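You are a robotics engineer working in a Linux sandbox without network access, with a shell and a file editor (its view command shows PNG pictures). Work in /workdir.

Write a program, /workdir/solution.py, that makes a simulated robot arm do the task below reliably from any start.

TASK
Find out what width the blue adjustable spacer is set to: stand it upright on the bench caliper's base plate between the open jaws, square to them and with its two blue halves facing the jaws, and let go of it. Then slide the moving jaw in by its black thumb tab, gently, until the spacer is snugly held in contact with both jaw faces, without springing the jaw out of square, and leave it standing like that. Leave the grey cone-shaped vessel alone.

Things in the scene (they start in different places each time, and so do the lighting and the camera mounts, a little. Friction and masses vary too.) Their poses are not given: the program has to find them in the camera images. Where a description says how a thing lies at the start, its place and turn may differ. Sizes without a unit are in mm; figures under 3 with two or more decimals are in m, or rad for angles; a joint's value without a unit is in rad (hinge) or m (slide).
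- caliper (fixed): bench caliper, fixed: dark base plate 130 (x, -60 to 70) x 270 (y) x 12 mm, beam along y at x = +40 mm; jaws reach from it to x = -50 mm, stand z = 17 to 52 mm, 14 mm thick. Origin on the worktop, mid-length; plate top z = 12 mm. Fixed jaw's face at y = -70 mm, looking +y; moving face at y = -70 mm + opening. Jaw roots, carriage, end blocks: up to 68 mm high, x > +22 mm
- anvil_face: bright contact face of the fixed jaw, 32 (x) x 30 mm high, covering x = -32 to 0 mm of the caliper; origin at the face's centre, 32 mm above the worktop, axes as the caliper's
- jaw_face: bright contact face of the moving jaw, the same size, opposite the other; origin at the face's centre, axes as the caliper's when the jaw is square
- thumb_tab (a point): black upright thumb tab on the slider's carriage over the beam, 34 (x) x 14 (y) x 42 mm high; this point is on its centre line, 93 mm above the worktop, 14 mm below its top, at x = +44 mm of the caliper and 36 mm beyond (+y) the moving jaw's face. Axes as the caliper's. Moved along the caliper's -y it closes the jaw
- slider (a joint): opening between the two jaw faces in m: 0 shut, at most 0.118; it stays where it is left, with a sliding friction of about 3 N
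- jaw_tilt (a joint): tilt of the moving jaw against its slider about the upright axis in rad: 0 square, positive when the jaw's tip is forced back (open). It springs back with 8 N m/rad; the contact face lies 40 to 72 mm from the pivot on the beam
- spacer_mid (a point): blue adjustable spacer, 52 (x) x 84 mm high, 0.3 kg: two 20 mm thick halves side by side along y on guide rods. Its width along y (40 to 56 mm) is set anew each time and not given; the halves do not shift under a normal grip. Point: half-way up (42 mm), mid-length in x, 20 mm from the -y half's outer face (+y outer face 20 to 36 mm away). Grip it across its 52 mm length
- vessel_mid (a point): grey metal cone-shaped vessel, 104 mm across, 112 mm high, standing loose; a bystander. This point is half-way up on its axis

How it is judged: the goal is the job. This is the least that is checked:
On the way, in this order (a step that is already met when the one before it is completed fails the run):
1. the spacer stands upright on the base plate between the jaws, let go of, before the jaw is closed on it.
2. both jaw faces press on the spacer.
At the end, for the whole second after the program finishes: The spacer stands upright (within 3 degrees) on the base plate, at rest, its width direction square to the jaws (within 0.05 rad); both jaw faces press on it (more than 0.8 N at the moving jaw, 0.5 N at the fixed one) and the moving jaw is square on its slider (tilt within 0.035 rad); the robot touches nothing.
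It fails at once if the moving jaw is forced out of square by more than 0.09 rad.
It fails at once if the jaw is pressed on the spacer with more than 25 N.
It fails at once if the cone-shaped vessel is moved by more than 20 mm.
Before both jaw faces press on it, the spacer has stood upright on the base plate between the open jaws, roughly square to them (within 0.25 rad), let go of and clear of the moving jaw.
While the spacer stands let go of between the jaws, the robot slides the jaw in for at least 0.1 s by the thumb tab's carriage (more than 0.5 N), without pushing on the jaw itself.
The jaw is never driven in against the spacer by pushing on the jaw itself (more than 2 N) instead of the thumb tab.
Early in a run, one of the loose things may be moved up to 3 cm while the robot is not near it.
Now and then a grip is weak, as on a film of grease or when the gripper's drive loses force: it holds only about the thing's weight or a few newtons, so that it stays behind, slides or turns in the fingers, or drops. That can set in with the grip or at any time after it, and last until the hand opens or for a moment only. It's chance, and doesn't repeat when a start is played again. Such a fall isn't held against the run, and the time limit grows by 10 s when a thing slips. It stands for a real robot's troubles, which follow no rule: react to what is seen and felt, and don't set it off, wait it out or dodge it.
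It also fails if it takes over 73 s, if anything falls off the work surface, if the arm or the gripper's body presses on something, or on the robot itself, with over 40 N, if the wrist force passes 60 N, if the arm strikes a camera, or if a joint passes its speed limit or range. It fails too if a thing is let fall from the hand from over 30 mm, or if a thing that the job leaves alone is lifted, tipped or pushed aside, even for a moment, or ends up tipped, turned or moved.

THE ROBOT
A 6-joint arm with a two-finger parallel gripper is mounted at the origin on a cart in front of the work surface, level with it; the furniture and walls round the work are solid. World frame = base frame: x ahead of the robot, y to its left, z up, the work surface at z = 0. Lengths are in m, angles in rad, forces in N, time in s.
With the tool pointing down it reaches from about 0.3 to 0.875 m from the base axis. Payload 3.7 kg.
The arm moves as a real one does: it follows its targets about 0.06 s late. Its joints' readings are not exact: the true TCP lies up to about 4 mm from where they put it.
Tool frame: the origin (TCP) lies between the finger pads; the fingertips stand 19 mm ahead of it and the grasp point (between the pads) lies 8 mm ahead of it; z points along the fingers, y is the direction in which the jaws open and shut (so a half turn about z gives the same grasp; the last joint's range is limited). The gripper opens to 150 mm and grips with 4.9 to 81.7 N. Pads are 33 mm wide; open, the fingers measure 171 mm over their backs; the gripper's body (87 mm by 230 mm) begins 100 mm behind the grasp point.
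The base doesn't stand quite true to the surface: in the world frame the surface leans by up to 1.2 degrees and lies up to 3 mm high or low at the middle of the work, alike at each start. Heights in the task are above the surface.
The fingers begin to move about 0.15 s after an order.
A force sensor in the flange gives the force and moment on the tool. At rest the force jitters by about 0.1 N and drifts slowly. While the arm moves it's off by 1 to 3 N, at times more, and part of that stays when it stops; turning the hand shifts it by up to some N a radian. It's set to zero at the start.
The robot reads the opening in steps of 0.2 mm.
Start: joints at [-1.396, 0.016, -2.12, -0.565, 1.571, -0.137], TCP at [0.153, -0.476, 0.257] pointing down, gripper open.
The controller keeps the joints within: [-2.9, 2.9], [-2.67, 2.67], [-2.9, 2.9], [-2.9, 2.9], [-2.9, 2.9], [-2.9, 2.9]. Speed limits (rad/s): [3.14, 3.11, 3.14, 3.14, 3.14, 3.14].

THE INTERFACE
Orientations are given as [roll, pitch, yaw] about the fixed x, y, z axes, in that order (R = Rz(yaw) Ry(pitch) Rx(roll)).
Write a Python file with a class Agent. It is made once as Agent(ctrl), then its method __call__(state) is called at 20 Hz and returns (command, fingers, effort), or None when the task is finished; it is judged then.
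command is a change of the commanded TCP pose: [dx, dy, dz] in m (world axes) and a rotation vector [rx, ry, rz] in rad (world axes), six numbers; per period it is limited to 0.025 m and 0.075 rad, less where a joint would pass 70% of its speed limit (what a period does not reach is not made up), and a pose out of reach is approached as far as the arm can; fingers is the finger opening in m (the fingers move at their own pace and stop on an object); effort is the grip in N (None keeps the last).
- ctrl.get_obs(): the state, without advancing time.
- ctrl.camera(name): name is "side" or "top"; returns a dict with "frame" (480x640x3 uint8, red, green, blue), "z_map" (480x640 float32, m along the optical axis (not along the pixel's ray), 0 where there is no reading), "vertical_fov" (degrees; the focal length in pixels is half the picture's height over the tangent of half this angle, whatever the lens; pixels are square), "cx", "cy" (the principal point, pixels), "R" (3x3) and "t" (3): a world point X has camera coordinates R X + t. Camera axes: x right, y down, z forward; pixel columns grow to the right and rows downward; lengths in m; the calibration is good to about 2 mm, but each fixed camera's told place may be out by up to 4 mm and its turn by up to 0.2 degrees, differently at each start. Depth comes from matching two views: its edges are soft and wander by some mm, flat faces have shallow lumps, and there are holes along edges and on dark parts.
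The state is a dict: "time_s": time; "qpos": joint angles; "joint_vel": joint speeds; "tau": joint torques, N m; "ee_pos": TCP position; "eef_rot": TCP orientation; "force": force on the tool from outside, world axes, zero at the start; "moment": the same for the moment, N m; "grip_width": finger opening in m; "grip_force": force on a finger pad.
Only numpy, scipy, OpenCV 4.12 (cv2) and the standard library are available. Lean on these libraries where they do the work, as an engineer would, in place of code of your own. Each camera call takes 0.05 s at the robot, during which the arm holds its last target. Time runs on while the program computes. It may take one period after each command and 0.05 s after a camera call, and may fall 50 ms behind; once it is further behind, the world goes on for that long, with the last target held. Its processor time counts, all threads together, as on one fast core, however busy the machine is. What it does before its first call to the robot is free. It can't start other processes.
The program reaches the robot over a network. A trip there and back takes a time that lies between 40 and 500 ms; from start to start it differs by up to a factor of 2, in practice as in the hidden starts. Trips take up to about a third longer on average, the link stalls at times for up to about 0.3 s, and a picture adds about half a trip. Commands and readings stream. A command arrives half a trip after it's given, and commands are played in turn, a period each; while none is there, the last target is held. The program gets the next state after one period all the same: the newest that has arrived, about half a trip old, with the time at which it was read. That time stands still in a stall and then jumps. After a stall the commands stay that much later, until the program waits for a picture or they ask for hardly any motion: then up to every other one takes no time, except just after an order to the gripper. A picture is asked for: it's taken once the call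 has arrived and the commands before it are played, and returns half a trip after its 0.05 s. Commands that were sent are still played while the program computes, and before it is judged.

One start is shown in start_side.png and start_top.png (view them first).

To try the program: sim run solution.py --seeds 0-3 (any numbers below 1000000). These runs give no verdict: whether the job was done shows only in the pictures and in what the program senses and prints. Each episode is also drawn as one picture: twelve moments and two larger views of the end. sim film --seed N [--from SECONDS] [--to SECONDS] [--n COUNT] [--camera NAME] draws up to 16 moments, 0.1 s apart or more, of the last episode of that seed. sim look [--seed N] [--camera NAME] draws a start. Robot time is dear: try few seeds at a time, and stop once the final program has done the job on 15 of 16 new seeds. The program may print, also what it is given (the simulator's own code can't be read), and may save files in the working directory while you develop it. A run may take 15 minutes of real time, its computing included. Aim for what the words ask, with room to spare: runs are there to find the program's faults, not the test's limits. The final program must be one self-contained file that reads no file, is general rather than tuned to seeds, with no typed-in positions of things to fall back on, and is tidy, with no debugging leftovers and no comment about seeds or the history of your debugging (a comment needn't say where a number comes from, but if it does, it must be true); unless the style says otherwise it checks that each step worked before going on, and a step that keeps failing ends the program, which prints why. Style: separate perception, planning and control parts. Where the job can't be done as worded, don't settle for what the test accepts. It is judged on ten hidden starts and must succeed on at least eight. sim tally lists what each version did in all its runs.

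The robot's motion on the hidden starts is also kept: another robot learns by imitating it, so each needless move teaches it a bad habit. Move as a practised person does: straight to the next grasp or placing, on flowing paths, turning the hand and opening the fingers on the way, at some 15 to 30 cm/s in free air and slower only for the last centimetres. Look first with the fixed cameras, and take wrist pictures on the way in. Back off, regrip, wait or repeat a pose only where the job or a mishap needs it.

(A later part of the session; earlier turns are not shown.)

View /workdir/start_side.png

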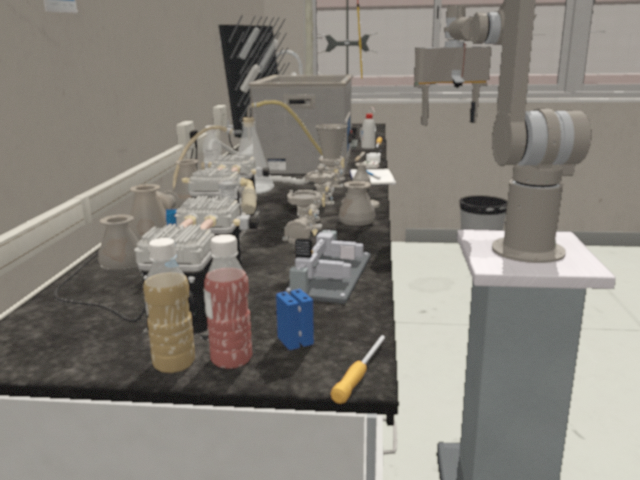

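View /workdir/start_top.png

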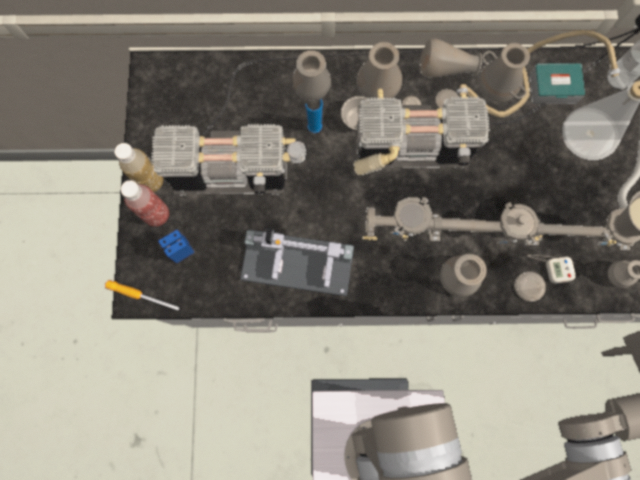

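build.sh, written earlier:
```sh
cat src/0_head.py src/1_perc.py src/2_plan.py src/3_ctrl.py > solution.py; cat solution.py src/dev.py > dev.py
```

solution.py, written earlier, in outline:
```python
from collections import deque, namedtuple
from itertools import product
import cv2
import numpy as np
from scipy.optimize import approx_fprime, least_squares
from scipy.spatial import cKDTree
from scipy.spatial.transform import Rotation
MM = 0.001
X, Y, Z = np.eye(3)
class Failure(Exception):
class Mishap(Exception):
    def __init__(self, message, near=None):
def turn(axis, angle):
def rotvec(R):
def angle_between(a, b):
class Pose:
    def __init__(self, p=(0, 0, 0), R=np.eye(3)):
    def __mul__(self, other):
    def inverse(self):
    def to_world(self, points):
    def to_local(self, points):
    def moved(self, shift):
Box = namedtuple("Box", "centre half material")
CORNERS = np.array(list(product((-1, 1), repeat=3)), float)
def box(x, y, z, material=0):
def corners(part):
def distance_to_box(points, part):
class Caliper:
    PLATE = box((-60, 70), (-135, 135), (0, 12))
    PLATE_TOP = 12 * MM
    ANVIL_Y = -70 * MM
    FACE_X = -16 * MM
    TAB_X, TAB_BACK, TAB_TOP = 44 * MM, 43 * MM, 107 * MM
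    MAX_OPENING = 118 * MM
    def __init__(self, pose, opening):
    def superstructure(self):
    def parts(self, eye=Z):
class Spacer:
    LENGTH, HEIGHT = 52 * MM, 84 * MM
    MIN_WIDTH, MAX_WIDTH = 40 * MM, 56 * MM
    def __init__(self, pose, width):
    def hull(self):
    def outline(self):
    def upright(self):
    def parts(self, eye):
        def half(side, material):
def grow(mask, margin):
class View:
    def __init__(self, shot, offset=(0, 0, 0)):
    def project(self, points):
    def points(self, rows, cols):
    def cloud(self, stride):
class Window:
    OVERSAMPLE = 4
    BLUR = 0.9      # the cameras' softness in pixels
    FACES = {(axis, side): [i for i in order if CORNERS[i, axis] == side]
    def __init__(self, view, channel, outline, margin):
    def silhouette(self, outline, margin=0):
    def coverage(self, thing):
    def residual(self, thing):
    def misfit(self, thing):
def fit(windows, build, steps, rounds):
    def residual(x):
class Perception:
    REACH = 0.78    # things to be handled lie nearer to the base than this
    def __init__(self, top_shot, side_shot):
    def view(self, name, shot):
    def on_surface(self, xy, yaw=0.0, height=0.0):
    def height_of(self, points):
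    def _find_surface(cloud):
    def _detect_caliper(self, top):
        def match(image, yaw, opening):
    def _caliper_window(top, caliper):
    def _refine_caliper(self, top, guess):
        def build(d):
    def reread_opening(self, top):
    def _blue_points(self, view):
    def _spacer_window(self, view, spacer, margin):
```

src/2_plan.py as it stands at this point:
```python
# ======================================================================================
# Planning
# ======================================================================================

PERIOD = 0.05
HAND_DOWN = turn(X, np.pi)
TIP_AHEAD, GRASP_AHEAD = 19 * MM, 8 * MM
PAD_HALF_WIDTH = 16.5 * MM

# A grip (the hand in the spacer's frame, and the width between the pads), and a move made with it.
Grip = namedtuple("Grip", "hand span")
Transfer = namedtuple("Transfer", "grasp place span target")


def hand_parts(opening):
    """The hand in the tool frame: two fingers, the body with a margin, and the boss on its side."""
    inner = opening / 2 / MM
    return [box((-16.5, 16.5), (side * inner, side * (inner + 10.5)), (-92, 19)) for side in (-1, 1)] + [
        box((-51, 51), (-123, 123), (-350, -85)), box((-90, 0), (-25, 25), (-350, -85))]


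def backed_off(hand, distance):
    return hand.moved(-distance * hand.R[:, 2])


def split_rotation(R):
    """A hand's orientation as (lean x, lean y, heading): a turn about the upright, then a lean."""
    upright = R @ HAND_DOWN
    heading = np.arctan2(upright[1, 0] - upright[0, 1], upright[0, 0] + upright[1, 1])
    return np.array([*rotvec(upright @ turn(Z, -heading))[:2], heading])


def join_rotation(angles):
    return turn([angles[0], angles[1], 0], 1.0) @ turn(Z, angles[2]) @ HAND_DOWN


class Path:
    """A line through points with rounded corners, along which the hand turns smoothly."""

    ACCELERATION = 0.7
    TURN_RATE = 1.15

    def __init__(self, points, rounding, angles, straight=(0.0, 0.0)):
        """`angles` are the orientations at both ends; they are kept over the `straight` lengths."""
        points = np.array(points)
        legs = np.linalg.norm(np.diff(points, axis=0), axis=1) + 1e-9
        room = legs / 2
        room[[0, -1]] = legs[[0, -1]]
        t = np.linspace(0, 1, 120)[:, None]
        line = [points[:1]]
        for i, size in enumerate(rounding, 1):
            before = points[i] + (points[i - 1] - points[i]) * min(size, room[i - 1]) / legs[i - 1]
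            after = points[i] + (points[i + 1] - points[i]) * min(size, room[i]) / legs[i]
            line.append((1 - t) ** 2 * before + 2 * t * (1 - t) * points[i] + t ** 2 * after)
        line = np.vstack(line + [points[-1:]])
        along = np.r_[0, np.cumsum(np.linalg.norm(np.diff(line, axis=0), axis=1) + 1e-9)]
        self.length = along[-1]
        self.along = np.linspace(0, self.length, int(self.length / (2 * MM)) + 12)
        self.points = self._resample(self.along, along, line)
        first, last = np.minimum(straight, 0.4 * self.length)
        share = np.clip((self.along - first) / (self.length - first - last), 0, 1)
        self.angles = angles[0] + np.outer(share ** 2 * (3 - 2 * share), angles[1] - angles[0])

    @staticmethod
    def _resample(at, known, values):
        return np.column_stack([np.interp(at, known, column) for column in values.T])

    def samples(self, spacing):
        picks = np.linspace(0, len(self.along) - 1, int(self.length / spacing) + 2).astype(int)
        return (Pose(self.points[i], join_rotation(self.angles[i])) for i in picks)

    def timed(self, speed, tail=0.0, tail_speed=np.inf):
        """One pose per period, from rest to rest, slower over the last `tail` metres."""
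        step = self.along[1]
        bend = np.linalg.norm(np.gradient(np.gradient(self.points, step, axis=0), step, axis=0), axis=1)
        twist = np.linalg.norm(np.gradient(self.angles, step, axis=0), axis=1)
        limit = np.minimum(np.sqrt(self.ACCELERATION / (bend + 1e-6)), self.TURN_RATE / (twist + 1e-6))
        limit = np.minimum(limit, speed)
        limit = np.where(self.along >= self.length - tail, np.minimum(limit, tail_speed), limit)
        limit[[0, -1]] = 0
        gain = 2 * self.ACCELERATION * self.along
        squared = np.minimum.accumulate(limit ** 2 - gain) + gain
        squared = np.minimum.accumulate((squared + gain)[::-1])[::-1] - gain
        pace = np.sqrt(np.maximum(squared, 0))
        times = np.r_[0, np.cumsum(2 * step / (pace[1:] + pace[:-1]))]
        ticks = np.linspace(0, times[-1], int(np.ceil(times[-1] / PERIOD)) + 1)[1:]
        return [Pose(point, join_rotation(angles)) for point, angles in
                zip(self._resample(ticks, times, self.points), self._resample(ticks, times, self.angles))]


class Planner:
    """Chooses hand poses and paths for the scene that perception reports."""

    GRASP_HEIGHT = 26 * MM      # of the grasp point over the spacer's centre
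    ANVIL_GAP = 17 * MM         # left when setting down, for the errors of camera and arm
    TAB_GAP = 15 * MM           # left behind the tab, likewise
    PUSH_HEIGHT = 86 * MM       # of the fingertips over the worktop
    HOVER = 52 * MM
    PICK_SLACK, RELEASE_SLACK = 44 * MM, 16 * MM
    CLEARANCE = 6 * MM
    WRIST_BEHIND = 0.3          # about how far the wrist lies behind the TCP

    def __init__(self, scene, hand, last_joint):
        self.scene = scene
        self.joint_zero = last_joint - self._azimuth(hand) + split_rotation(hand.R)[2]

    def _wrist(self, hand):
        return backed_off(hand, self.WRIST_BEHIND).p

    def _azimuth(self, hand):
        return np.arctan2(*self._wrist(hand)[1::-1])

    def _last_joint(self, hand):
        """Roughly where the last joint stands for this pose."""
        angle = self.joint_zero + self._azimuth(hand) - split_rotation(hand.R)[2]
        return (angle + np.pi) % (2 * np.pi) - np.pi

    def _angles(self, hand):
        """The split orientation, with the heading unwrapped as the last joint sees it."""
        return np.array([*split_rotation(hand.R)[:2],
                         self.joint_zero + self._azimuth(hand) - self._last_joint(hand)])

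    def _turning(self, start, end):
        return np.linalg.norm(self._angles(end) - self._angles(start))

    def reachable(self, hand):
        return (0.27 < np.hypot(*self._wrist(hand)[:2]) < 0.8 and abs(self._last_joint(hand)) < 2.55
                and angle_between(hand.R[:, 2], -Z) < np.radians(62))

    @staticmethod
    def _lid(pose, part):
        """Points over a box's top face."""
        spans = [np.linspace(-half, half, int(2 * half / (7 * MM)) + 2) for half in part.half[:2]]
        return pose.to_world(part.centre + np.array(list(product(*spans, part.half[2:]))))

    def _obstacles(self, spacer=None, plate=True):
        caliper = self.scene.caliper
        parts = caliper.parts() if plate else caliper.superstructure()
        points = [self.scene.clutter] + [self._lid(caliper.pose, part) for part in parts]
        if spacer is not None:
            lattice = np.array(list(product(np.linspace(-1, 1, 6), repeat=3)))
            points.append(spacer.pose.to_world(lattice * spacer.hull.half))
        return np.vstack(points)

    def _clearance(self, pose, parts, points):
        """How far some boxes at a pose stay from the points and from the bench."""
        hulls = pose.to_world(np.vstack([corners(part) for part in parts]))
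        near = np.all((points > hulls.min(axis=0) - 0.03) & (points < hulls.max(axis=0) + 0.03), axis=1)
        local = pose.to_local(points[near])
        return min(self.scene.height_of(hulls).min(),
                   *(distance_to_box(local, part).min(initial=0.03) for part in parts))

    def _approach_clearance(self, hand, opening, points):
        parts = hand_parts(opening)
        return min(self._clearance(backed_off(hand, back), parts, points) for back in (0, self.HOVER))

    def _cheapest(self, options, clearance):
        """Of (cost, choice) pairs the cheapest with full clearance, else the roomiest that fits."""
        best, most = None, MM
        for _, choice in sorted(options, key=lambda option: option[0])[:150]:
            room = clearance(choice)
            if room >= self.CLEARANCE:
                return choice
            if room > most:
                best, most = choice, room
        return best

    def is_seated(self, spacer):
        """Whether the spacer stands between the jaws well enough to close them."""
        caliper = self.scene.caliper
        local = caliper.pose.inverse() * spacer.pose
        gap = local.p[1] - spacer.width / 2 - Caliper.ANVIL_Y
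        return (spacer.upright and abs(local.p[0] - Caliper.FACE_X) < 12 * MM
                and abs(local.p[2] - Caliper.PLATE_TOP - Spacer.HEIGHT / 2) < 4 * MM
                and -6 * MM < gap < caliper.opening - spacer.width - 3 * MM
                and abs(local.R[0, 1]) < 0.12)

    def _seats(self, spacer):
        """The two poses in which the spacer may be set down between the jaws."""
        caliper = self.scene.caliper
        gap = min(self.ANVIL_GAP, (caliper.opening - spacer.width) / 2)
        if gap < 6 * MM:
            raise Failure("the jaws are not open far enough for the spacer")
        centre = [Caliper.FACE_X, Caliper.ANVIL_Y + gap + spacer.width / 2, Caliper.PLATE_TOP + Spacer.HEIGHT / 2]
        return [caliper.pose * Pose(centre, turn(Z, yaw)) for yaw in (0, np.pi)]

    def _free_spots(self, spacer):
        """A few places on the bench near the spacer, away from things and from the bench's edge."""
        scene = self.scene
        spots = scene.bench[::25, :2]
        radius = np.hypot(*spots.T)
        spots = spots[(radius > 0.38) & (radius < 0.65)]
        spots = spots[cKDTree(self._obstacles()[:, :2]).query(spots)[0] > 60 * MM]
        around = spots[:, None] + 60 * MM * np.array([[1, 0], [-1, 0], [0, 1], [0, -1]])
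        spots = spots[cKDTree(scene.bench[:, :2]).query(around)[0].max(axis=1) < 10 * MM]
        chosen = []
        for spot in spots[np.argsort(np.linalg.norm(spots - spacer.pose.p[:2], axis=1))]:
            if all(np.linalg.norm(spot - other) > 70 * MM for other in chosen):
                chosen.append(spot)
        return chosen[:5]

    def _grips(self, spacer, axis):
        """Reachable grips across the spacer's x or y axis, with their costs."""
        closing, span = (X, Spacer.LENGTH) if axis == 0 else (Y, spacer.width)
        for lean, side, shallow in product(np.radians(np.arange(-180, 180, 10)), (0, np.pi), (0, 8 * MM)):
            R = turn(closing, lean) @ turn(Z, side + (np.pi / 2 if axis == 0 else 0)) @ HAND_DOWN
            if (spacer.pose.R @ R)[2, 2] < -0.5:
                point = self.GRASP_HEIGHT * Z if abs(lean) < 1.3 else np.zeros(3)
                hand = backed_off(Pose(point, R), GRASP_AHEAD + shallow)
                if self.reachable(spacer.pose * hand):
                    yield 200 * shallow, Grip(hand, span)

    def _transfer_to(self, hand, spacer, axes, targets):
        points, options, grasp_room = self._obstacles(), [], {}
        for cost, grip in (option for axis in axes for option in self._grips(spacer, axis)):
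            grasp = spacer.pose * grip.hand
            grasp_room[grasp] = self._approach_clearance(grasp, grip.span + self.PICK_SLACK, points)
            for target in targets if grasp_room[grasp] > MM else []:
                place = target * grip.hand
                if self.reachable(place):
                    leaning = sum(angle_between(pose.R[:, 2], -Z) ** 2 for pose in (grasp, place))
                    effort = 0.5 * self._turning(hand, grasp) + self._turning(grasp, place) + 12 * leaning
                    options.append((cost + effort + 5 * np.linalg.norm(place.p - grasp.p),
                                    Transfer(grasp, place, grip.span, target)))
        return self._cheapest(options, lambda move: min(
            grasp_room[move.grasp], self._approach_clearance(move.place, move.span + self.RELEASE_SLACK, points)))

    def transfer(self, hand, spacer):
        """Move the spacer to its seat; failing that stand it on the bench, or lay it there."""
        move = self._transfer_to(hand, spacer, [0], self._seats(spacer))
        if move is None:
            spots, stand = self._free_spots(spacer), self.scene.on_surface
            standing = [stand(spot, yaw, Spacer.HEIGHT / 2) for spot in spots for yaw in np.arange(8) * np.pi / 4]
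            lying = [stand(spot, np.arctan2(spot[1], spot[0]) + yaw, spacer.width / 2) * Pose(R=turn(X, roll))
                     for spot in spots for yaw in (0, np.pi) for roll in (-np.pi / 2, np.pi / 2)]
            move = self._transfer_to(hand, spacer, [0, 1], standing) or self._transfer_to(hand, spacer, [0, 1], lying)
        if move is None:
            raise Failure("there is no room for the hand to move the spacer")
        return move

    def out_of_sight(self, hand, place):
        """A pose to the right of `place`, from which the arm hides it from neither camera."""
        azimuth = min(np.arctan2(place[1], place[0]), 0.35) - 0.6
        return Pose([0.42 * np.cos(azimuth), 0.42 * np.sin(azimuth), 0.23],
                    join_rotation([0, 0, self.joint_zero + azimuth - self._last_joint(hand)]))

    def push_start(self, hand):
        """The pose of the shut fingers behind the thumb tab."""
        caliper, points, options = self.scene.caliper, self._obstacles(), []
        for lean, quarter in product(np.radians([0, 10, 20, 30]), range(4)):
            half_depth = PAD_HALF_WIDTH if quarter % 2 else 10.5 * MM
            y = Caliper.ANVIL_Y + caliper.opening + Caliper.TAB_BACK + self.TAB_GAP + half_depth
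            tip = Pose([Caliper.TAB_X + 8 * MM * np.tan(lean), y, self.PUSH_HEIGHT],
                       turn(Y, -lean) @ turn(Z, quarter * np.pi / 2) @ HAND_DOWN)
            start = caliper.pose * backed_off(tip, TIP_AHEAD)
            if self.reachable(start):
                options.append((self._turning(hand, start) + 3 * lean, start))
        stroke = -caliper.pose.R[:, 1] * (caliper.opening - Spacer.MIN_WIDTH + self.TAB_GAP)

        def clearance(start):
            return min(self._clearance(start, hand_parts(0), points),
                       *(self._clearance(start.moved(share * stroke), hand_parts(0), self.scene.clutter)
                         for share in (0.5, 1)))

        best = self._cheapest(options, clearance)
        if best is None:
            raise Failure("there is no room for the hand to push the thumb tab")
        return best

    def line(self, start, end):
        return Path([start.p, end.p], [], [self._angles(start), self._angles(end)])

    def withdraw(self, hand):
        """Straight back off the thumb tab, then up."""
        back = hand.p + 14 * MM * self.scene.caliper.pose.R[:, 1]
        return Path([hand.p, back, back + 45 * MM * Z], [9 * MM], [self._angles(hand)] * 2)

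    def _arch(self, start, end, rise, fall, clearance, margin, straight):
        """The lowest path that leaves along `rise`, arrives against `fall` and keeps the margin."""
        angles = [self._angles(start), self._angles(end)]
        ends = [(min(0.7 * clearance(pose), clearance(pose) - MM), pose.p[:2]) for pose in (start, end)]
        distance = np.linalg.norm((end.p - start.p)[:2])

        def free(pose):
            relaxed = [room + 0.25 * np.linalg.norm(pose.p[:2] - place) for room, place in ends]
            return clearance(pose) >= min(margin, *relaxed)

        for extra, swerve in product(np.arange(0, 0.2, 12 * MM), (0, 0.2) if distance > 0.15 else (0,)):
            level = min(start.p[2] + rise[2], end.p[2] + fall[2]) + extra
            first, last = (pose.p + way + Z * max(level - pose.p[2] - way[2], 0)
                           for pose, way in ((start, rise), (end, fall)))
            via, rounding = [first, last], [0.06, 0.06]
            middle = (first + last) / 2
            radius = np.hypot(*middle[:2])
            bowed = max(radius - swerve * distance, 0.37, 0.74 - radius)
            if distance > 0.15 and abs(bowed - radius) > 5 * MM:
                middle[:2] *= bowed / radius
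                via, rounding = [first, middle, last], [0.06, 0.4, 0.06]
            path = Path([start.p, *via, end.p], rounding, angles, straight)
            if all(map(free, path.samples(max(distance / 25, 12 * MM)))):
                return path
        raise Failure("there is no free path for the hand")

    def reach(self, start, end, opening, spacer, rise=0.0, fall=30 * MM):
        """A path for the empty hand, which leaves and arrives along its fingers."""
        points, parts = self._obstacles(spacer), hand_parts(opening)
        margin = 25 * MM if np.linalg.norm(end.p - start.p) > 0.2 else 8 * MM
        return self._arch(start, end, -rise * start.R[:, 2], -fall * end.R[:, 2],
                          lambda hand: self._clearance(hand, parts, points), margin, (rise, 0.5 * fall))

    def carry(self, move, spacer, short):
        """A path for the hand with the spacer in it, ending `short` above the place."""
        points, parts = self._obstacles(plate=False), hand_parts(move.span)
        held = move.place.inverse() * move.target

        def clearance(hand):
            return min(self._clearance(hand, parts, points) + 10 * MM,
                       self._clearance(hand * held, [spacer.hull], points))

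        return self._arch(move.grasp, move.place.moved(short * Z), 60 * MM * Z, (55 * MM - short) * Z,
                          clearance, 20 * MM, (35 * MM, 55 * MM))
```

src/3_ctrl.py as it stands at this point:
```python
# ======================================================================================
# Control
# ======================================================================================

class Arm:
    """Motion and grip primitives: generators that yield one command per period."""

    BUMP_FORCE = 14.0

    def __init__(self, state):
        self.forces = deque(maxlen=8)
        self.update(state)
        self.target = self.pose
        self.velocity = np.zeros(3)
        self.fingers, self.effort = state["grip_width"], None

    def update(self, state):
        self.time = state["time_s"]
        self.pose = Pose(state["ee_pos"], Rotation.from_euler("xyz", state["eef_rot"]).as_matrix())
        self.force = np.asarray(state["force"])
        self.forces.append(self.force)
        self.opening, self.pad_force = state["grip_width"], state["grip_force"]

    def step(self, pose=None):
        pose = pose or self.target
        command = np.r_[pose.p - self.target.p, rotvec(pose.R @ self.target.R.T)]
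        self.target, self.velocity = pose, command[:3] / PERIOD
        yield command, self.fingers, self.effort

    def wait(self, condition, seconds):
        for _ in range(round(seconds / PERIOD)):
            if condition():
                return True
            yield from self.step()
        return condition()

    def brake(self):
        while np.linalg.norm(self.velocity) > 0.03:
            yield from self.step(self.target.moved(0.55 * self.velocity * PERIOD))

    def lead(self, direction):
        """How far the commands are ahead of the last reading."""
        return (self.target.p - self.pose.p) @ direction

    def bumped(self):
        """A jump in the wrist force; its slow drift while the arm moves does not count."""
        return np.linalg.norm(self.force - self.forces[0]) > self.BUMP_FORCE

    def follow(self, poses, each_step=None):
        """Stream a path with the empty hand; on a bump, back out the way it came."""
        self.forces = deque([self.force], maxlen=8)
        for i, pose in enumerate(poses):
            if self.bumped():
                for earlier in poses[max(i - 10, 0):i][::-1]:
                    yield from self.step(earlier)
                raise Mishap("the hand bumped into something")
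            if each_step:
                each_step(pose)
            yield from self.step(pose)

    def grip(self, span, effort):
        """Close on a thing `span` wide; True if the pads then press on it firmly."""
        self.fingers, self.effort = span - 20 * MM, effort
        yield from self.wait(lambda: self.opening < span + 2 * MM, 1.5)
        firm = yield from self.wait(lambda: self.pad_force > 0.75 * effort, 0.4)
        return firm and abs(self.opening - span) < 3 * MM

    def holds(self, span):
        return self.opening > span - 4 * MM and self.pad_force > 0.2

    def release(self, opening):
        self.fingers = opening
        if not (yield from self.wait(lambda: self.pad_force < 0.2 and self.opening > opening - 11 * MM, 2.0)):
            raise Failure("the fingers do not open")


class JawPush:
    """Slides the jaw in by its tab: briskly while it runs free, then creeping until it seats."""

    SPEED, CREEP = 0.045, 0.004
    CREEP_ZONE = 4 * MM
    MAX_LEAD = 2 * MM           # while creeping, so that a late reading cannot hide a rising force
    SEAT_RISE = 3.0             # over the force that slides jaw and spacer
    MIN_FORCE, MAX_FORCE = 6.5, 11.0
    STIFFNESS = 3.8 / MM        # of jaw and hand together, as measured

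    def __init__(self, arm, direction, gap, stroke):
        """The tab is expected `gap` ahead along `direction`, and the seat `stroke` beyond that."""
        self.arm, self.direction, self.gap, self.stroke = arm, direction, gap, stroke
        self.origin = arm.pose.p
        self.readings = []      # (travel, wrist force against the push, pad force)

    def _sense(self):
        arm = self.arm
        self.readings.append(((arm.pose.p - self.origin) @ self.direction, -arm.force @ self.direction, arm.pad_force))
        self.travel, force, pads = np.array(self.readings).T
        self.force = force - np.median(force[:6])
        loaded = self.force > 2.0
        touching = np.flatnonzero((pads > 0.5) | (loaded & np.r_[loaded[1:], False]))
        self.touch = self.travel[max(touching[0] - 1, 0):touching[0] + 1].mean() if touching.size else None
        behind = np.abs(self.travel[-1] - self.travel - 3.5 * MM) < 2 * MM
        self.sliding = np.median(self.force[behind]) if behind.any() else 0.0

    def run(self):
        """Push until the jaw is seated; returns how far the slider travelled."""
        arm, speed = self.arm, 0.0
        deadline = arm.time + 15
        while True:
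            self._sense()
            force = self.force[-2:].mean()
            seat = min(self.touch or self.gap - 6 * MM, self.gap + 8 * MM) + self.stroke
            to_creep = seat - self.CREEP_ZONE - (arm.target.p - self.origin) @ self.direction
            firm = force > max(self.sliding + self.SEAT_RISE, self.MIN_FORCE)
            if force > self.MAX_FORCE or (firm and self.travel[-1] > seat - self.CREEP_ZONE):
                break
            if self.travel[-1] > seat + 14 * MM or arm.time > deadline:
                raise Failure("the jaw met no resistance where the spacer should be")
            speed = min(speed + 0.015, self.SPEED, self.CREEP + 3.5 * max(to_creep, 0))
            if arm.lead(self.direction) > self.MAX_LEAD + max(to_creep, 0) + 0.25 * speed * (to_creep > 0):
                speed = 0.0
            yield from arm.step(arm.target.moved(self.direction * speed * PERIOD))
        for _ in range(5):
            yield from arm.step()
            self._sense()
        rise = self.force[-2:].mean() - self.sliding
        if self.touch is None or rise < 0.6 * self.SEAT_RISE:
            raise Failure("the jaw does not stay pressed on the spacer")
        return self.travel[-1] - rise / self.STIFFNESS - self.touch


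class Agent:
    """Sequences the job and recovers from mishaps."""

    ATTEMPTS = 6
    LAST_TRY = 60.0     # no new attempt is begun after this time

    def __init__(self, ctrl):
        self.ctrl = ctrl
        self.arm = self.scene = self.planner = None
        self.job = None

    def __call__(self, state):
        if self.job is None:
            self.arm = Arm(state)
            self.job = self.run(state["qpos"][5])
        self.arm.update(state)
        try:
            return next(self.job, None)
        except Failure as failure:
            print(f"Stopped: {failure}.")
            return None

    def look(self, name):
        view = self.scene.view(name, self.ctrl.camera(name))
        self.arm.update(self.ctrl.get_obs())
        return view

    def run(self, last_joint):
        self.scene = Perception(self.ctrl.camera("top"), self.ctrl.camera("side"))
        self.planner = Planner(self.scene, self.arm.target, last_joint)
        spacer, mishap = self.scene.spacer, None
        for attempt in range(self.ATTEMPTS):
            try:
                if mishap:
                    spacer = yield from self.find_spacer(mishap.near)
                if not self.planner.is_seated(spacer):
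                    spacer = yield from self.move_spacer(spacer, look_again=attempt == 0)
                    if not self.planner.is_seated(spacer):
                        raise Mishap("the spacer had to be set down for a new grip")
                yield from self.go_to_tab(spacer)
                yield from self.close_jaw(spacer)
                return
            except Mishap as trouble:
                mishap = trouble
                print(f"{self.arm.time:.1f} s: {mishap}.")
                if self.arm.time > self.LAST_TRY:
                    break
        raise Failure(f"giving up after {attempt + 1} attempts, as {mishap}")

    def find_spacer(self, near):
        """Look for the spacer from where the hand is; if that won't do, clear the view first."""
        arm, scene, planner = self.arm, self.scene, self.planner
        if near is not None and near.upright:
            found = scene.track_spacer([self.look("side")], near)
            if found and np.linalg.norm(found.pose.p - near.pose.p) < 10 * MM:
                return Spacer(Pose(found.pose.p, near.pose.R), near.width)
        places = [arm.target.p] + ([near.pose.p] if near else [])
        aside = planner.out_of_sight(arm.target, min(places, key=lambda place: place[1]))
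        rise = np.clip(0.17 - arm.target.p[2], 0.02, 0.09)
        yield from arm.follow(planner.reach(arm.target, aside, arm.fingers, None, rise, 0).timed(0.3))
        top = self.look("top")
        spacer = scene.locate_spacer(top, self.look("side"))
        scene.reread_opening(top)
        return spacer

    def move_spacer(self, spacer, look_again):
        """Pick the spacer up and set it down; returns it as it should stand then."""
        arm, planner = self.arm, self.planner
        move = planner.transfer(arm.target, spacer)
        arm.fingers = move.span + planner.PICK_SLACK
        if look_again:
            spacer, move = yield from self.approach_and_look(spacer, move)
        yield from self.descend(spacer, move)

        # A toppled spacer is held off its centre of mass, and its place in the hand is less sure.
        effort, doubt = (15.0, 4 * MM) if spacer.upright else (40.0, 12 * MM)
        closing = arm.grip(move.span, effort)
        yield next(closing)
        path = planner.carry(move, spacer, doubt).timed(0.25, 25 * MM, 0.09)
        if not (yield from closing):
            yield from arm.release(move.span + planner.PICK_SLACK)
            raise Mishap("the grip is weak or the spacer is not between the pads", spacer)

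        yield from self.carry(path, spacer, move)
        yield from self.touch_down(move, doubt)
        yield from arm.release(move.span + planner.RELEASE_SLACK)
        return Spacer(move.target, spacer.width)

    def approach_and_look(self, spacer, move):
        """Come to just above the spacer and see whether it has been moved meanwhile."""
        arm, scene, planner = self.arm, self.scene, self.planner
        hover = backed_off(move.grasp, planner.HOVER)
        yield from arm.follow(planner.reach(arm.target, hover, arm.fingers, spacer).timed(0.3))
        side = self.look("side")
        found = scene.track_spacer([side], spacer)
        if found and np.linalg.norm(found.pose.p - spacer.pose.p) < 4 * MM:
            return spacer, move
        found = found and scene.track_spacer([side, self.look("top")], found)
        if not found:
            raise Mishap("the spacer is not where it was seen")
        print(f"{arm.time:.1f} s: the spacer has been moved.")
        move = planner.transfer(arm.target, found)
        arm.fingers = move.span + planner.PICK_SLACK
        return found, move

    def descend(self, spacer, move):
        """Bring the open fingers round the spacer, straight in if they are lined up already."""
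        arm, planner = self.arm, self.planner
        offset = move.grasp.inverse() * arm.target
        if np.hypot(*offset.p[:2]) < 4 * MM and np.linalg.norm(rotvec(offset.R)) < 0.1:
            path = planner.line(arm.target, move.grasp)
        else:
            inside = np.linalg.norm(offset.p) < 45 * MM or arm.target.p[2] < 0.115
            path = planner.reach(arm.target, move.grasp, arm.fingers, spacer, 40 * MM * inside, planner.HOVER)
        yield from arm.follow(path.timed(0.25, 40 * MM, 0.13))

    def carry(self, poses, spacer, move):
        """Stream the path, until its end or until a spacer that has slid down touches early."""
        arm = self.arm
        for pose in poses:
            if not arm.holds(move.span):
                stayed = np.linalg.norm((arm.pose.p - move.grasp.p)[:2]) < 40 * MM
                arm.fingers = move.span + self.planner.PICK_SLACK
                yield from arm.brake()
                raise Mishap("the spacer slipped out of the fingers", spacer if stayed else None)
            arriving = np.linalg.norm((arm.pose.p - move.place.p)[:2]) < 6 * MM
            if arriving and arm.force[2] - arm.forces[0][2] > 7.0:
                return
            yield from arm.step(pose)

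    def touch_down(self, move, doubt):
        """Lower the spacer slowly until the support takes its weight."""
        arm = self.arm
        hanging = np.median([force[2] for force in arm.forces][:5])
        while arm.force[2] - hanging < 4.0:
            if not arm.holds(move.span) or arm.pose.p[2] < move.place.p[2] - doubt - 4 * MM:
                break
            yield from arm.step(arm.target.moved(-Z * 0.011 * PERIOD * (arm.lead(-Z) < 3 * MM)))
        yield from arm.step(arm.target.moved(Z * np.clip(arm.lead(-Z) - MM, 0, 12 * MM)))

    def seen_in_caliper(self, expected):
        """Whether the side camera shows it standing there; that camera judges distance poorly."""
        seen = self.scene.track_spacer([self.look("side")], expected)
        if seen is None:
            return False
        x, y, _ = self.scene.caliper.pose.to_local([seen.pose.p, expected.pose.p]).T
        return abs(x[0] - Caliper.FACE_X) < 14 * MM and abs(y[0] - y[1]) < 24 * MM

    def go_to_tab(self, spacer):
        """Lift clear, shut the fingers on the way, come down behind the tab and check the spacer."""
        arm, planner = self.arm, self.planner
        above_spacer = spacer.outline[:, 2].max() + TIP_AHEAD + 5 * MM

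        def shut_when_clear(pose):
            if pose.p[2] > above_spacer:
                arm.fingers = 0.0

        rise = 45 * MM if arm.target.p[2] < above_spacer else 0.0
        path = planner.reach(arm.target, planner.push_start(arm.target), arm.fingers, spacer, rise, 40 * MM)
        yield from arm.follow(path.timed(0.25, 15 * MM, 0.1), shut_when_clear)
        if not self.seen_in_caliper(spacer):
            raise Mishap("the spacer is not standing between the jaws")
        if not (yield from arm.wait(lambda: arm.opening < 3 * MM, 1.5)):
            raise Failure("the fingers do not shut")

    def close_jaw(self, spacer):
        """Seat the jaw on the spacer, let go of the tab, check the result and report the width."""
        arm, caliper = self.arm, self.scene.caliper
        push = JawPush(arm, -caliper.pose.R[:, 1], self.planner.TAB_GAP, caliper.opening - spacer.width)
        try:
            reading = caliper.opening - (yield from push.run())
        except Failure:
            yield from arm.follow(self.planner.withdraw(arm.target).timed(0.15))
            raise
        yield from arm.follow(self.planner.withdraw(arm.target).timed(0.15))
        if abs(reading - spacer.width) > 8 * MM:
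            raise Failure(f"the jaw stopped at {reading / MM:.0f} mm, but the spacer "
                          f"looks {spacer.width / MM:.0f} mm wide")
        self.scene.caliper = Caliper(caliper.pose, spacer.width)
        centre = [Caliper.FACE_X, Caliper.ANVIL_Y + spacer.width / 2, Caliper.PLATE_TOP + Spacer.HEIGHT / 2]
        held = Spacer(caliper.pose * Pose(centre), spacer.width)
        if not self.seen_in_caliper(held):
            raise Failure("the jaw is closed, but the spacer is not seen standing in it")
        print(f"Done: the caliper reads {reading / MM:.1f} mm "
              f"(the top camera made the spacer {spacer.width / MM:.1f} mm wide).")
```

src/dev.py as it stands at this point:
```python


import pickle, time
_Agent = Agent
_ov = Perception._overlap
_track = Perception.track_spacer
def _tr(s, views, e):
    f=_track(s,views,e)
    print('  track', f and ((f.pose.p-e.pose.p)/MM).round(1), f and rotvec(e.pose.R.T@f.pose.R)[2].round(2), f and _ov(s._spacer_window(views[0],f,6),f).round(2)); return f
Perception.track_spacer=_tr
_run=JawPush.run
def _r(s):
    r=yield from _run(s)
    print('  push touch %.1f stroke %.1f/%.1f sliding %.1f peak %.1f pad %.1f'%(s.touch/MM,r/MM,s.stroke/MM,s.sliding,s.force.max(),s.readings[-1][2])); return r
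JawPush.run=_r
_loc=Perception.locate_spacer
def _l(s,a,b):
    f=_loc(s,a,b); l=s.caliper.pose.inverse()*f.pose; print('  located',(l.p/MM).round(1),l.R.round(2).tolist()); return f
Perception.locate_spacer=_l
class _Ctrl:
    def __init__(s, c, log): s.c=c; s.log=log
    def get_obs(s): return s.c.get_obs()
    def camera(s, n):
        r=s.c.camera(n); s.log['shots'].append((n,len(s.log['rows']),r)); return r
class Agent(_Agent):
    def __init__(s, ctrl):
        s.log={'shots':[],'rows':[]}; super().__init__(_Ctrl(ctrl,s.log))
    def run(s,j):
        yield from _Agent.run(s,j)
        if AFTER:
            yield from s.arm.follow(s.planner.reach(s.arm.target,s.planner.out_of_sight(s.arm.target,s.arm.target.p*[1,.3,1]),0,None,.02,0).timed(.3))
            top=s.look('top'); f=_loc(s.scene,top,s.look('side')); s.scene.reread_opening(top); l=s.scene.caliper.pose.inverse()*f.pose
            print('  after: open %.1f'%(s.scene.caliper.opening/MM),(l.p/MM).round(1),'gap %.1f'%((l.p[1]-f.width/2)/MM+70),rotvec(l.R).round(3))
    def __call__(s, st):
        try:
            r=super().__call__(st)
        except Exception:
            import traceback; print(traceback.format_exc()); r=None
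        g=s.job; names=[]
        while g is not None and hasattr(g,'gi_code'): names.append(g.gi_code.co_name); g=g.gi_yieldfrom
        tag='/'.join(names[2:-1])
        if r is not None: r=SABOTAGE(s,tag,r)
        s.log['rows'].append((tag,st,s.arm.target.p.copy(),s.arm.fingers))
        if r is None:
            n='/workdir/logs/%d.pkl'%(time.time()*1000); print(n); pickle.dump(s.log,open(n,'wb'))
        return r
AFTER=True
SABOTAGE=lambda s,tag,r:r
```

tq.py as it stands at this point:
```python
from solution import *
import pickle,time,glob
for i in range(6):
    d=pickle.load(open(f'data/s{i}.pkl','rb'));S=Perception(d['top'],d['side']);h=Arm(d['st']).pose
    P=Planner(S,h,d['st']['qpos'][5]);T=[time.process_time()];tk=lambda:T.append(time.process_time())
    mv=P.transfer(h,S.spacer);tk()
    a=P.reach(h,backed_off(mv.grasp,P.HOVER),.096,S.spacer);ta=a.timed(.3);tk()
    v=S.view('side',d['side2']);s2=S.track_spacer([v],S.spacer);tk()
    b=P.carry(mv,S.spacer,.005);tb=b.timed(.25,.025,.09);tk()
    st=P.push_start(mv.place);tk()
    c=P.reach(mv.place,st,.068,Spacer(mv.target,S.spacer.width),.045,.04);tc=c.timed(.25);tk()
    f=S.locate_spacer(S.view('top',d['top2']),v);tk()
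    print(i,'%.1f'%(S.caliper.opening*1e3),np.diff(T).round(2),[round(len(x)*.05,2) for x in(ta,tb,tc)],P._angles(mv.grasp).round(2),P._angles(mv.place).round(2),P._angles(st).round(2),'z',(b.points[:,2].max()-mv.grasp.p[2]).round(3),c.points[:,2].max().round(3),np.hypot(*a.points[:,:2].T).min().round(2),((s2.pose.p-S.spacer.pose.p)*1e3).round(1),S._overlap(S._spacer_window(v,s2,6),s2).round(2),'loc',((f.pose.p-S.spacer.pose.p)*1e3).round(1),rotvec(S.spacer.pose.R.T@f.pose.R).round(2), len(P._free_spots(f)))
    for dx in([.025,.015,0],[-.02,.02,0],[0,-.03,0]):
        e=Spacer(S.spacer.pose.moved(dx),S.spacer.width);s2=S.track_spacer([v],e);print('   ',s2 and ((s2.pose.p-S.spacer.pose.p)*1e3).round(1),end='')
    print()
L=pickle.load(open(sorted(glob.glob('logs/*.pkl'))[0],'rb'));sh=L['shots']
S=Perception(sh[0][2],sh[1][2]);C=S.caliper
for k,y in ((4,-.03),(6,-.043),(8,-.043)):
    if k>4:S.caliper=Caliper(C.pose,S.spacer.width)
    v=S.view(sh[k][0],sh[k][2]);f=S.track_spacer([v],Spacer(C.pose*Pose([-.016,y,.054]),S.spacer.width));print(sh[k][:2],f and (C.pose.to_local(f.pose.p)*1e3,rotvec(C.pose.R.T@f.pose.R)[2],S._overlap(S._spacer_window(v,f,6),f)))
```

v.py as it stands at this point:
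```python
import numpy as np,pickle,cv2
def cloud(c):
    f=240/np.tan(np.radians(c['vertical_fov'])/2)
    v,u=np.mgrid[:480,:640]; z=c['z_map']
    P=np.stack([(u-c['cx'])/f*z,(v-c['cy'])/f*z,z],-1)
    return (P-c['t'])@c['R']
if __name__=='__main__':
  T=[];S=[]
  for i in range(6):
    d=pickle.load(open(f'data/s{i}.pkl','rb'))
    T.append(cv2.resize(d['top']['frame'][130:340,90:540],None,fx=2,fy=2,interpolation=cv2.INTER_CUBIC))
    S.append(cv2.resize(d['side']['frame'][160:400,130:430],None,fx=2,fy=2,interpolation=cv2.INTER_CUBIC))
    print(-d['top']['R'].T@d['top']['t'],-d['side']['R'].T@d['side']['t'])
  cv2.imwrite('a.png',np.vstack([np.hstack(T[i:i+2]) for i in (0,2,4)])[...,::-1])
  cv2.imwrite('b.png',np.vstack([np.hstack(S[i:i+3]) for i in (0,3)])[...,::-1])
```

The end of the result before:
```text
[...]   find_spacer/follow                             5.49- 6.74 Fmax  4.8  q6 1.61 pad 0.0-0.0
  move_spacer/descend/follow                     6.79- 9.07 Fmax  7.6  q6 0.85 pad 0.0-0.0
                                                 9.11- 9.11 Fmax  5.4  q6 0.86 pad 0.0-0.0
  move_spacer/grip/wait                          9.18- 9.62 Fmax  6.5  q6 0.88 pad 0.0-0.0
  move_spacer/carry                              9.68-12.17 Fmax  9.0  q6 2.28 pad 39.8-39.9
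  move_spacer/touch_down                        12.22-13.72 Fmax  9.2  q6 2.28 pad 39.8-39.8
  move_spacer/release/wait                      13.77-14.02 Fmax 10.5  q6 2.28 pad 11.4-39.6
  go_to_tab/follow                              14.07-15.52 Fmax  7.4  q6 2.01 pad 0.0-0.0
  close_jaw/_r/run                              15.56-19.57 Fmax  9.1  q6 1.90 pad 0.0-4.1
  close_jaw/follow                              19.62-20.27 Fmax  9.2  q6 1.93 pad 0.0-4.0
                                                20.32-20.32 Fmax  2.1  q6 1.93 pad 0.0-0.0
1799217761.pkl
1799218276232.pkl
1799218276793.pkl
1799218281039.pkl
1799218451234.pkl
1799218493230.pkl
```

```bash
cd /workdir; cat > kin.py <<'E'
from solution import *
import pickle,glob
Q=[];P=[]
for f in glob.glob('logs/*.pkl'):
    for r in pickle.load(open(f,'rb'))['rows'][::4]: Q.append(r[1]['qpos']);P.append(Arm(r[1]).pose)
Q=np.array(Q);print(Q.min(0).round(2),Q.max(0).round(2))
best=[]
for s2,s5,s6,o in product((1,-1),(1,-1),(1,-1),(0,np.pi/2,np.pi,-np.pi/2)):
    def R(q): return turn(Z,q[0])@turn(Y,s2*(q[1]-q[2]+q[3]))@turn(Z,s5*q[4])
    # constant offset between chain and tool
    for ax in (X,Y):
        M=[(R(q)@turn(ax,s6*q[5])).T@p.R for q,p in zip(Q[::10],P[::10])]
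        best.append((np.std(M,0).sum(),s2,s5,s6,ax.tolist(),np.mean(M,0).round(3).tolist()))
best.sort(key=lambda b:b[0]);print(best[0]);_,s2,s5,s6,ax,M=best[0]
A=[]
for q,p in zip(Q,P):
    R1=turn(Z,q[0]);R2=R1@turn(Y,s2*q[1]);R3=R2@turn(Y,-s2*q[2]);R4=R3@turn(Y,s2*q[3])
    A.append(np.c_[Z,R1[:,0],R1[:,1],R2[:,2],R2[:,0],R3[:,2],R3[:,0],R4[:,2],R4[:,0],p.R[:,2]])
A=np.vstack(A);b=np.concatenate([p.p for p in P]);k=np.linalg.lstsq(A,b,rcond=None)[0];print(k.round(4),abs(A@k-b).max())
E
python3 kin.py; sim film --seed 11 --from 13 --to 14.8 --n 8 --camera side
```

```text
[-1.4  -0.25 -2.81 -1.41  0.99 -1.69] [ 0.54  0.63 -1.66 -0.36  2.3   2.38]
(np.float64(1.940730842184774e-15), 1, 1, -1, [0.0, 1.0, 0.0], [[0.0, -1.0, -0.0], [-0.0, 0.0, -1.0], [1.0, 0.0, -0.0]])
[ 0.2746  0.      0.0682  0.4156 -0.      0.3268 -0.      0.2126 -0.
  0.2578] 9.853229343548264e-16
picture: /workdir/pics/part_1_11.png
```

```bash
cd /workdir; cat > ed.py <<'E'
def sub(f,*pairs):
    s=open(f).read()
    for a,b in pairs:
        if isinstance(a,tuple):
            i=s.index(a[0]);j=s.index(a[1],i);s=s[:i]+b+s[j:]
        else:
            assert a in s,a
            s=s.replace(a,b)
    open(f,'w').write(s)
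E
python3 - <<'E'
from ed import sub
sub('src/2_plan.py',
(('def join_rotation','class Path'),'''def join_rotation(angles):
    """The orientations for rows of (lean x, lean y, heading)."""
    lean, heading = (Rotation.from_rotvec(np.asarray(angles) * part) for part in ([1, 1, 0], [0, 0, 1]))
    return (lean * heading).as_matrix() @ HAND_DOWN


class Kinematics:
    """Closed-form joint angles of the arm, elbow up. The lengths were fitted to its own readings."""

    SHOULDER, SIDE, UPPER, FOREARM, WRIST, TOOL = 0.2746, 0.0682, 0.4156, 0.3268, 0.2126, 0.2578
    FLANGE = np.array([[0, -1, 0], [0, 0, -1], [1, 0, 0]], float)

    @classmethod
    def solve(cls, p, R):
        """Joint angles for arrays of TCP poses, and how far out and how high the fourth joint lies."""
        wrist = p - cls.TOOL * R[..., 2]
        out = np.sqrt(np.maximum(wrist[..., 0] ** 2 + wrist[..., 1] ** 2 - cls.SIDE ** 2, 1e-6))
        q1 = np.arctan2(wrist[..., 1], wrist[..., 0]) - np.arctan2(cls.SIDE, out)
        in_plane = Rotation.from_rotvec(-q1[..., None] * Z).as_matrix() @ R @ cls.FLANGE.T
        pitch, q5, roll = Rotation.from_matrix(in_plane).as_euler("YZY").T
        out, height = out - cls.WRIST * np.sin(pitch), wrist[..., 2] - cls.WRIST * np.cos(pitch)
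        up = height - cls.SHOULDER
        cosine = (out ** 2 + up ** 2 - cls.UPPER ** 2 - cls.FOREARM ** 2) / (2 * cls.UPPER * cls.FOREARM)
        bend = np.arccos(np.clip(cosine, -1, 1))
        q2 = np.arctan2(out, up) - np.arctan2(cls.FOREARM * np.sin(bend), cls.UPPER + cls.FOREARM * np.cos(bend))
        return np.stack([q1, q2, -bend, pitch - q2 - bend, q5, -roll], axis=-1), out, height

    @classmethod
    def allows(cls, p, R, reserve):
        """Whether the joints stay `reserve` within their ranges and the wrist clear of the base."""
        q, out, height = cls.solve(p, R)
        return ((np.abs(q[..., [3, 5]]).max(axis=-1) < 2.8 - 4 * reserve) & (np.abs(q[..., 4] - np.pi / 2) < 1.1)
                & (q[..., 2] > -2.87 + reserve) & (q[..., 2] < -0.5) & (height > 0.17 + 0.4 * reserve)
                & (out > 0.105 + 0.4 * reserve + 0.7 * np.maximum(0.33 - height, 0)))


'''),
("    TURN_RATE = 1.15\n","    TURN_RATE = 1.15\n    JOINT_RATE = 1.7\n"),
('''(3 - 2 * share), angles[1] - angles[0])
''','''(3 - 2 * share), angles[1] - angles[0])
        self.rotations = join_rotation(self.angles)
'''),
("Pose(self.points[i], join_rotation(self.angles[i]))","Pose(self.points[i], self.rotations[i])"),
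(("        limit = np.minimum(np.sqrt","        limit = np.where(self.along"),'''        joints = np.abs(np.gradient(Kinematics.solve(self.points, self.rotations)[0], step, axis=0)).max(axis=1)
        limit = np.min([np.sqrt(self.ACCELERATION / (bend + 1e-6)), self.TURN_RATE / (twist + 1e-6),
                        self.JOINT_RATE / (joints + 1e-6)], axis=0).clip(max=speed)
'''),
(("        return [Pose(point, join","class Planner"),'''        rotations = join_rotation(self._resample(ticks, times, self.angles))
        return [Pose(point, R) for point, R in zip(self._resample(ticks, times, self.points), rotations)]


'''),
(("    WRIST_BEHIND","    @staticmethod\n    def _lid"),'''
    def __init__(self, scene):
        self.scene = scene

    @staticmethod
    def _angles(hand):
        """The split orientation, with the heading unwrapped as the last joint sees it."""
        angles, q = split_rotation(hand.R), Kinematics.solve(hand.p, hand.R)[0]
        angles[2] += 2 * np.pi * np.round((q[0] - q[5] - angles[2]) / (2 * np.pi))
        return angles

    def _turning(self, start, end):
        return np.linalg.norm(self._angles(end) - self._angles(start))

    @staticmethod
    def reachable(hand):
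        return hand.R[2, 2] < -0.48 and Kinematics.allows(hand.p, hand.R, 0.05)

'''),
(("        return Pose([0.42 * np.cos","    def push_start"),'''        q = Kinematics.solve(hand.p, hand.R)[0]
        heading = np.clip(q[0] - q[5], azimuth - 2.3, azimuth + 2.0)
        return Pose([0.42 * np.cos(azimuth), 0.42 * np.sin(azimuth), 0.23], join_rotation([0, 0, heading]))

'''),
(("        for extra, swerve in product","            first, last = (pose"),'''        options = product(np.arange(0, 0.2, 12 * MM), (0, 50 * MM) if distance > 0.15 else (0,))
        for extra, swerve in sorted(options, key=lambda option: option[0] + 0.6 * option[1]):
            level = min(start.p[2] + rise[2], end.p[2] + fall[2]) + extra
'''),
("bowed = max(radius - swerve * distance, 0.37, 0.74 - radius)","bowed = max(radius - swerve, 0.4, 0.8 - radius)"),
("if distance > 0.15 and abs(","if distance > 0.15 and abs("),
('''            if all(map(free, path.samples(max(distance / 25, 12 * MM)))):
''','''            if (Kinematics.allows(path.points, path.rotations, 0.0).all()
                    and all(map(free, path.samples(max(distance / 25, 12 * MM))))):
'''))
sub('src/3_ctrl.py',('self.run(state["qpos"][5])','self.run()'),("def run(self, last_joint)","def run(self)"),("Planner(self.scene, self.arm.target, last_joint)","Planner(self.scene)"))
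sub('src/dev.py',("def run(s,j)","def run(s)"),("_Agent.run(s,j)","_Agent.run(s)"),
("        if r is None:\n            n='/workdir/logs/%d.pkl'%(time.time()*1000); print(n); pickle","        if r is None or np.linalg.norm(st['force'])>35:\n            n='/workdir/logs/%d.pkl'%s.t0; print(n); pickle"),("        s.log={","        s.t0=time.time()*1000; s.log={"))
sub('tq.py',("Planner(S,h,d['st']['qpos'][5])","Planner(S)"),("    for dx in(","    for dx in () and ("),("    print()\n",""))
E
sh build.sh; OMP_NUM_THREADS=1 python3 tq.py; cat > tr.py <<'E'
# offline planner coverage: random upright and toppled spacers in the saved scenes
from solution import *
import pickle,time,glob,sys,collections
for r in pickle.load(open(sorted(glob.glob('logs/*.pkl'))[5],'rb'))['rows'][::60]:
    h=Arm(r[1]).pose;assert abs(Kinematics.solve(h.p,h.R)[0]-r[1]['qpos']).max()<3e-3
rng=np.random.default_rng(1);res=collections.Counter();T=[]
for i in range(6):
    d=pickle.load(open(f'data/s{i}.pkl','rb'));S=Perception(d['top'],d['side']);h0=Arm(d['st']).pose;P=Planner(S);W=S.spacer.width
    ob=cKDTree(P._obstacles()[:,:2])
    for kind,R,hh in(('up',np.eye(3),.042),('face',turn(X,np.pi/2),W/2),('edge',turn(Y,np.pi/2),.026),('down',turn(X,np.pi),.042)):
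        for n in range(int(sys.argv[1]) if kind=='up' else int(sys.argv[2])):
            while 1:
                xy=rng.uniform([.36,-.32],[.54,.55]) if kind=='up' else rng.uniform([.36,-.25],[.50,.45])
                if ob.query(xy)[0]>(.06 if kind=='up' else .05) and np.hypot(*xy)>.38:break
            sp=Spacer(S.on_surface(xy,rng.uniform(-3.2,3.2),hh)*Pose(R=R),W);h=h0 if kind=='up' else P.out_of_sight(h0,sp.pose.p);t=time.process_time();msg='loop'
            try:
                for k in range(4):
                    st='tr';mv=P.transfer(h,sp);st='reach';P.reach(h,mv.grasp,.096,sp,0,P.HOVER).timed(.3);st='carry';c=P.carry(mv,sp,.004);c.timed(.25)
                    lean=np.degrees(angle_between(mv.grasp.R[:,2],-Z));sp=Spacer(mv.target,W)
                    if P.is_seated(sp):
                        st='push';P.reach(mv.place,P.push_start(mv.place),.068,sp,.045,.04);msg='ok%d'%(k+1)+(' lean%d'%round(lean,-1) if kind=='up' else '');break
                    h=P.out_of_sight(mv.place,sp.pose.p);st='aside';P.reach(mv.place,h,.068,None,.08,0)
            except Failure as e: msg='%d %s %s'%(k,st,str(e)[:20]);print(i,kind,xy.round(2),msg)
            res[kind,msg]+=1;T.append(time.process_time()-t)
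for k in sorted(res):print(k,res[k])
print(np.percentile(T,[50,90,100]))
E
OMP_NUM_THREADS=1 python3 tr.py 25 8
```

```text
0 104.3 [0.08 0.02 0.02 0.06 0.02 0.02 1.21] [1.8, 2.85, 1.4] [-0.01  0.01 -0.95] [-0.01  0.01 -1.86] [-0.01  0.01 -1.86] z 0.096 0.156 0.43 [0. 0. 0.] 0.94 loc [0. 0. 0.] [-0. -0. -0.] 5
1 97.3 [0.08 0.01 0.03 0.05 0.02 0.01 1.09] [1.55, 3.05, 1.3] [-0.01  0.01 -0.74] [-0.01  0.01 -1.44] [ 0.02 -0.17 -1.44] z 0.084 0.144 0.46 [-0.4 -0.2  0. ] 0.94 loc [ 0.2 -0.  -0. ] [-0. -0.  0.] 5
2 101.2 [0.15 0.01 0.02 0.07 0.02 0.02 1.01] [2.05, 2.4, 1.4] [-0.01  0.01 -2.6 ] [-0.01  0.01 -1.83] [-0.01  0.01 -1.83] z 0.096 0.156 0.43 [ 0.4 -0.2 -0. ] 0.9 loc [ 0.3 -0.4 -0. ] [ 0.    0.   -0.02] 5
3 92.5 [0.09 0.02 0.02 0.12 0.01 0.01 1.3 ] [3.7, 2.65, 1.3] [-0.01  0.01  1.  ] [-0.01  0.01  1.54] [-0.01  0.01  1.54] z 0.096 0.146 0.41 [ 0. -0.  0.] 0.96 loc [ 0.2  0.  -0. ] [-0.    0.    0.01] 5
4 101.5 [0.15 0.01 0.03 0.07 0.02 0.01 1.24] [1.8, 2.85, 1.3] [-0.01  0.01 -1.52] [-0.01  0.01 -1.84] [-0.06 -0.16 -1.84] z 0.096 0.144 0.47 [-0.2  0.6 -0. ] 0.93 loc [ 0.  0. -0.] [ 0.   -0.   -3.14] 5
5 91.5 [0.18 0.01 0.02 0.06 0.01 0.01 0.92] [1.95, 2.2, 1.3] [-0.01  0.   -1.58] [-0.01  0.   -1.74] [-0.01  0.   -1.74] z 0.096 0.145 0.41 [ 0. -0. -0.] 0.92 loc [ 0.2 -0.  -0. ] [ 0. -0. -0.] 4
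('side', 183) (array([-14.27759204, -27.17459353,  54.        ]), np.float64(0.010493029655930096), np.float64(0.9264836138175376))
('side', 448) (array([-16.76911816, -39.7386214 ,  54.        ]), np.float64(0.05881901964769385), np.float64(0.9736495388669302))
('side', 468) (array([-14.83863601, -42.52031524,  54.        ]), np.float64(0.007505723757847503), np.float64(0.9690721649484536))
0 face [0.42 0.04] 0 tr there is no room for
0 edge [ 0.38 -0.06] 0 aside there is no free pat
0 edge [ 0.44 -0.16] 0 tr there is no room for
0 edge [ 0.39 -0.13] 0 tr there is no room for
0 edge [0.4 0. ] 0 tr there is no room for
0 edge [ 0.49 -0.25] 0 tr there is no room for
0 edge [0.46 0.03] 0 tr there is no room for
0 edge [ 0.42 -0.06] 0 tr there is no room for
0 down [0.43 0.04] 0 tr there is no room for
0 down [ 0.46 -0.16] 0 tr there is no room for
0 down [ 0.43 -0.09] 0 tr there is no room for
0 down [ 0.41 -0.1 ] 0 tr there is no room for
1 face [0.37 0.34] 0 tr there is no room for
1 face [ 0.46 -0.01] 0 tr there is no room for
1 edge [ 0.38 -0.11] 0 tr there is no room for
1 edge [ 0.4  -0.12] 0 tr there is no room for
1 edge [ 0.39 -0.02] 0 tr there is no room for
1 edge [0.37 0.29] 0 tr there is no room for
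1 edge [0.41 0.16] 0 tr there is no room for
1 down [ 0.47 -0.17] 0 tr there is no room for
1 down [0.41 0.07] 0 reach there is no free pat
1 down [0.43 0.01] 0 tr there is no room for
1 down [ 0.45 -0.04] 0 tr there is no room for
2 face [ 0.43 -0.03] 0 tr there is no room for
2 edge [0.39 0.35] 0 tr there is no room for
2 edge [0.38 0.31] 0 tr there is no room for
2 edge [ 0.4  -0.07] 0 tr there is no room for
2 edge [0.39 0.33] 0 tr there is no room for
2 edge [ 0.39 -0.15] 0 tr there is no room for
2 down [ 0.41 -0.06] 0 tr there is no room for
2 down [ 0.41 -0.12] 0 tr there is no room for
3 edge [0.37 0.29] 0 tr there is no room for
3 edge [0.47 0.23] 0 tr there is no room for
3 edge [0.5  0.32] 0 tr there is no room for
3 edge [ 0.37 -0.17] 0 tr there is no room for
4 edge [0.38 0.36] 0 tr there is no room for
4 edge [0.45 0.  ] 0 tr there is no room for
4 edge [ 0.42 -0.23] 0 tr there is no room for
4 edge [ 0.38 -0.13] 0 tr there is no room for
4 down [0.36 0.37] 0 tr there is no room for
4 down [ 0.41 -0.05] 0 tr there is no room for
4 down [ 0.47 -0.02] 0 tr there is no room for
4 down [ 0.47 -0.04] 0 tr there is no room for
4 down [ 0.43 -0.13] 0 tr there is no room for
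4 down [ 0.45 -0.21] 0 tr there is no room for
5 edge [0.37 0.32] 0 tr there is no room for
5 edge [ 0.46 -0.07] 0 tr there is no room for
5 down [ 0.48 -0.23] 0 tr there is no room for
5 down [0.38 0.39] 0 tr there is no room for
5 down [0.37 0.3 ] 0 tr there is no room for
5 down [ 0.37 -0.13] 0 tr there is no room for
5 down [ 0.41 -0.07] 0 tr there is no room for
('down', '0 reach there is no free pat') 1
('down', '0 tr there is no room for') 20
('down', 'loop') 9
('down', 'ok2') 14
('down', 'ok3') 4
('edge', '0 aside there is no free pat') 1
('edge', '0 tr there is no room for') 26
('edge', 'ok2') 21
('face', '0 tr there is no room for') 4
('face', 'loop') 14
('face', 'ok1') 10
('face', 'ok2') 19
('face', 'ok3') 1
('up', 'ok1 lean0') 144
('up', 'ok1 lean10') 1
('up', 'ok1 lean30') 2
('up', 'ok1 lean40') 3
[0.27220746 0.96843468 2.97322549]
```

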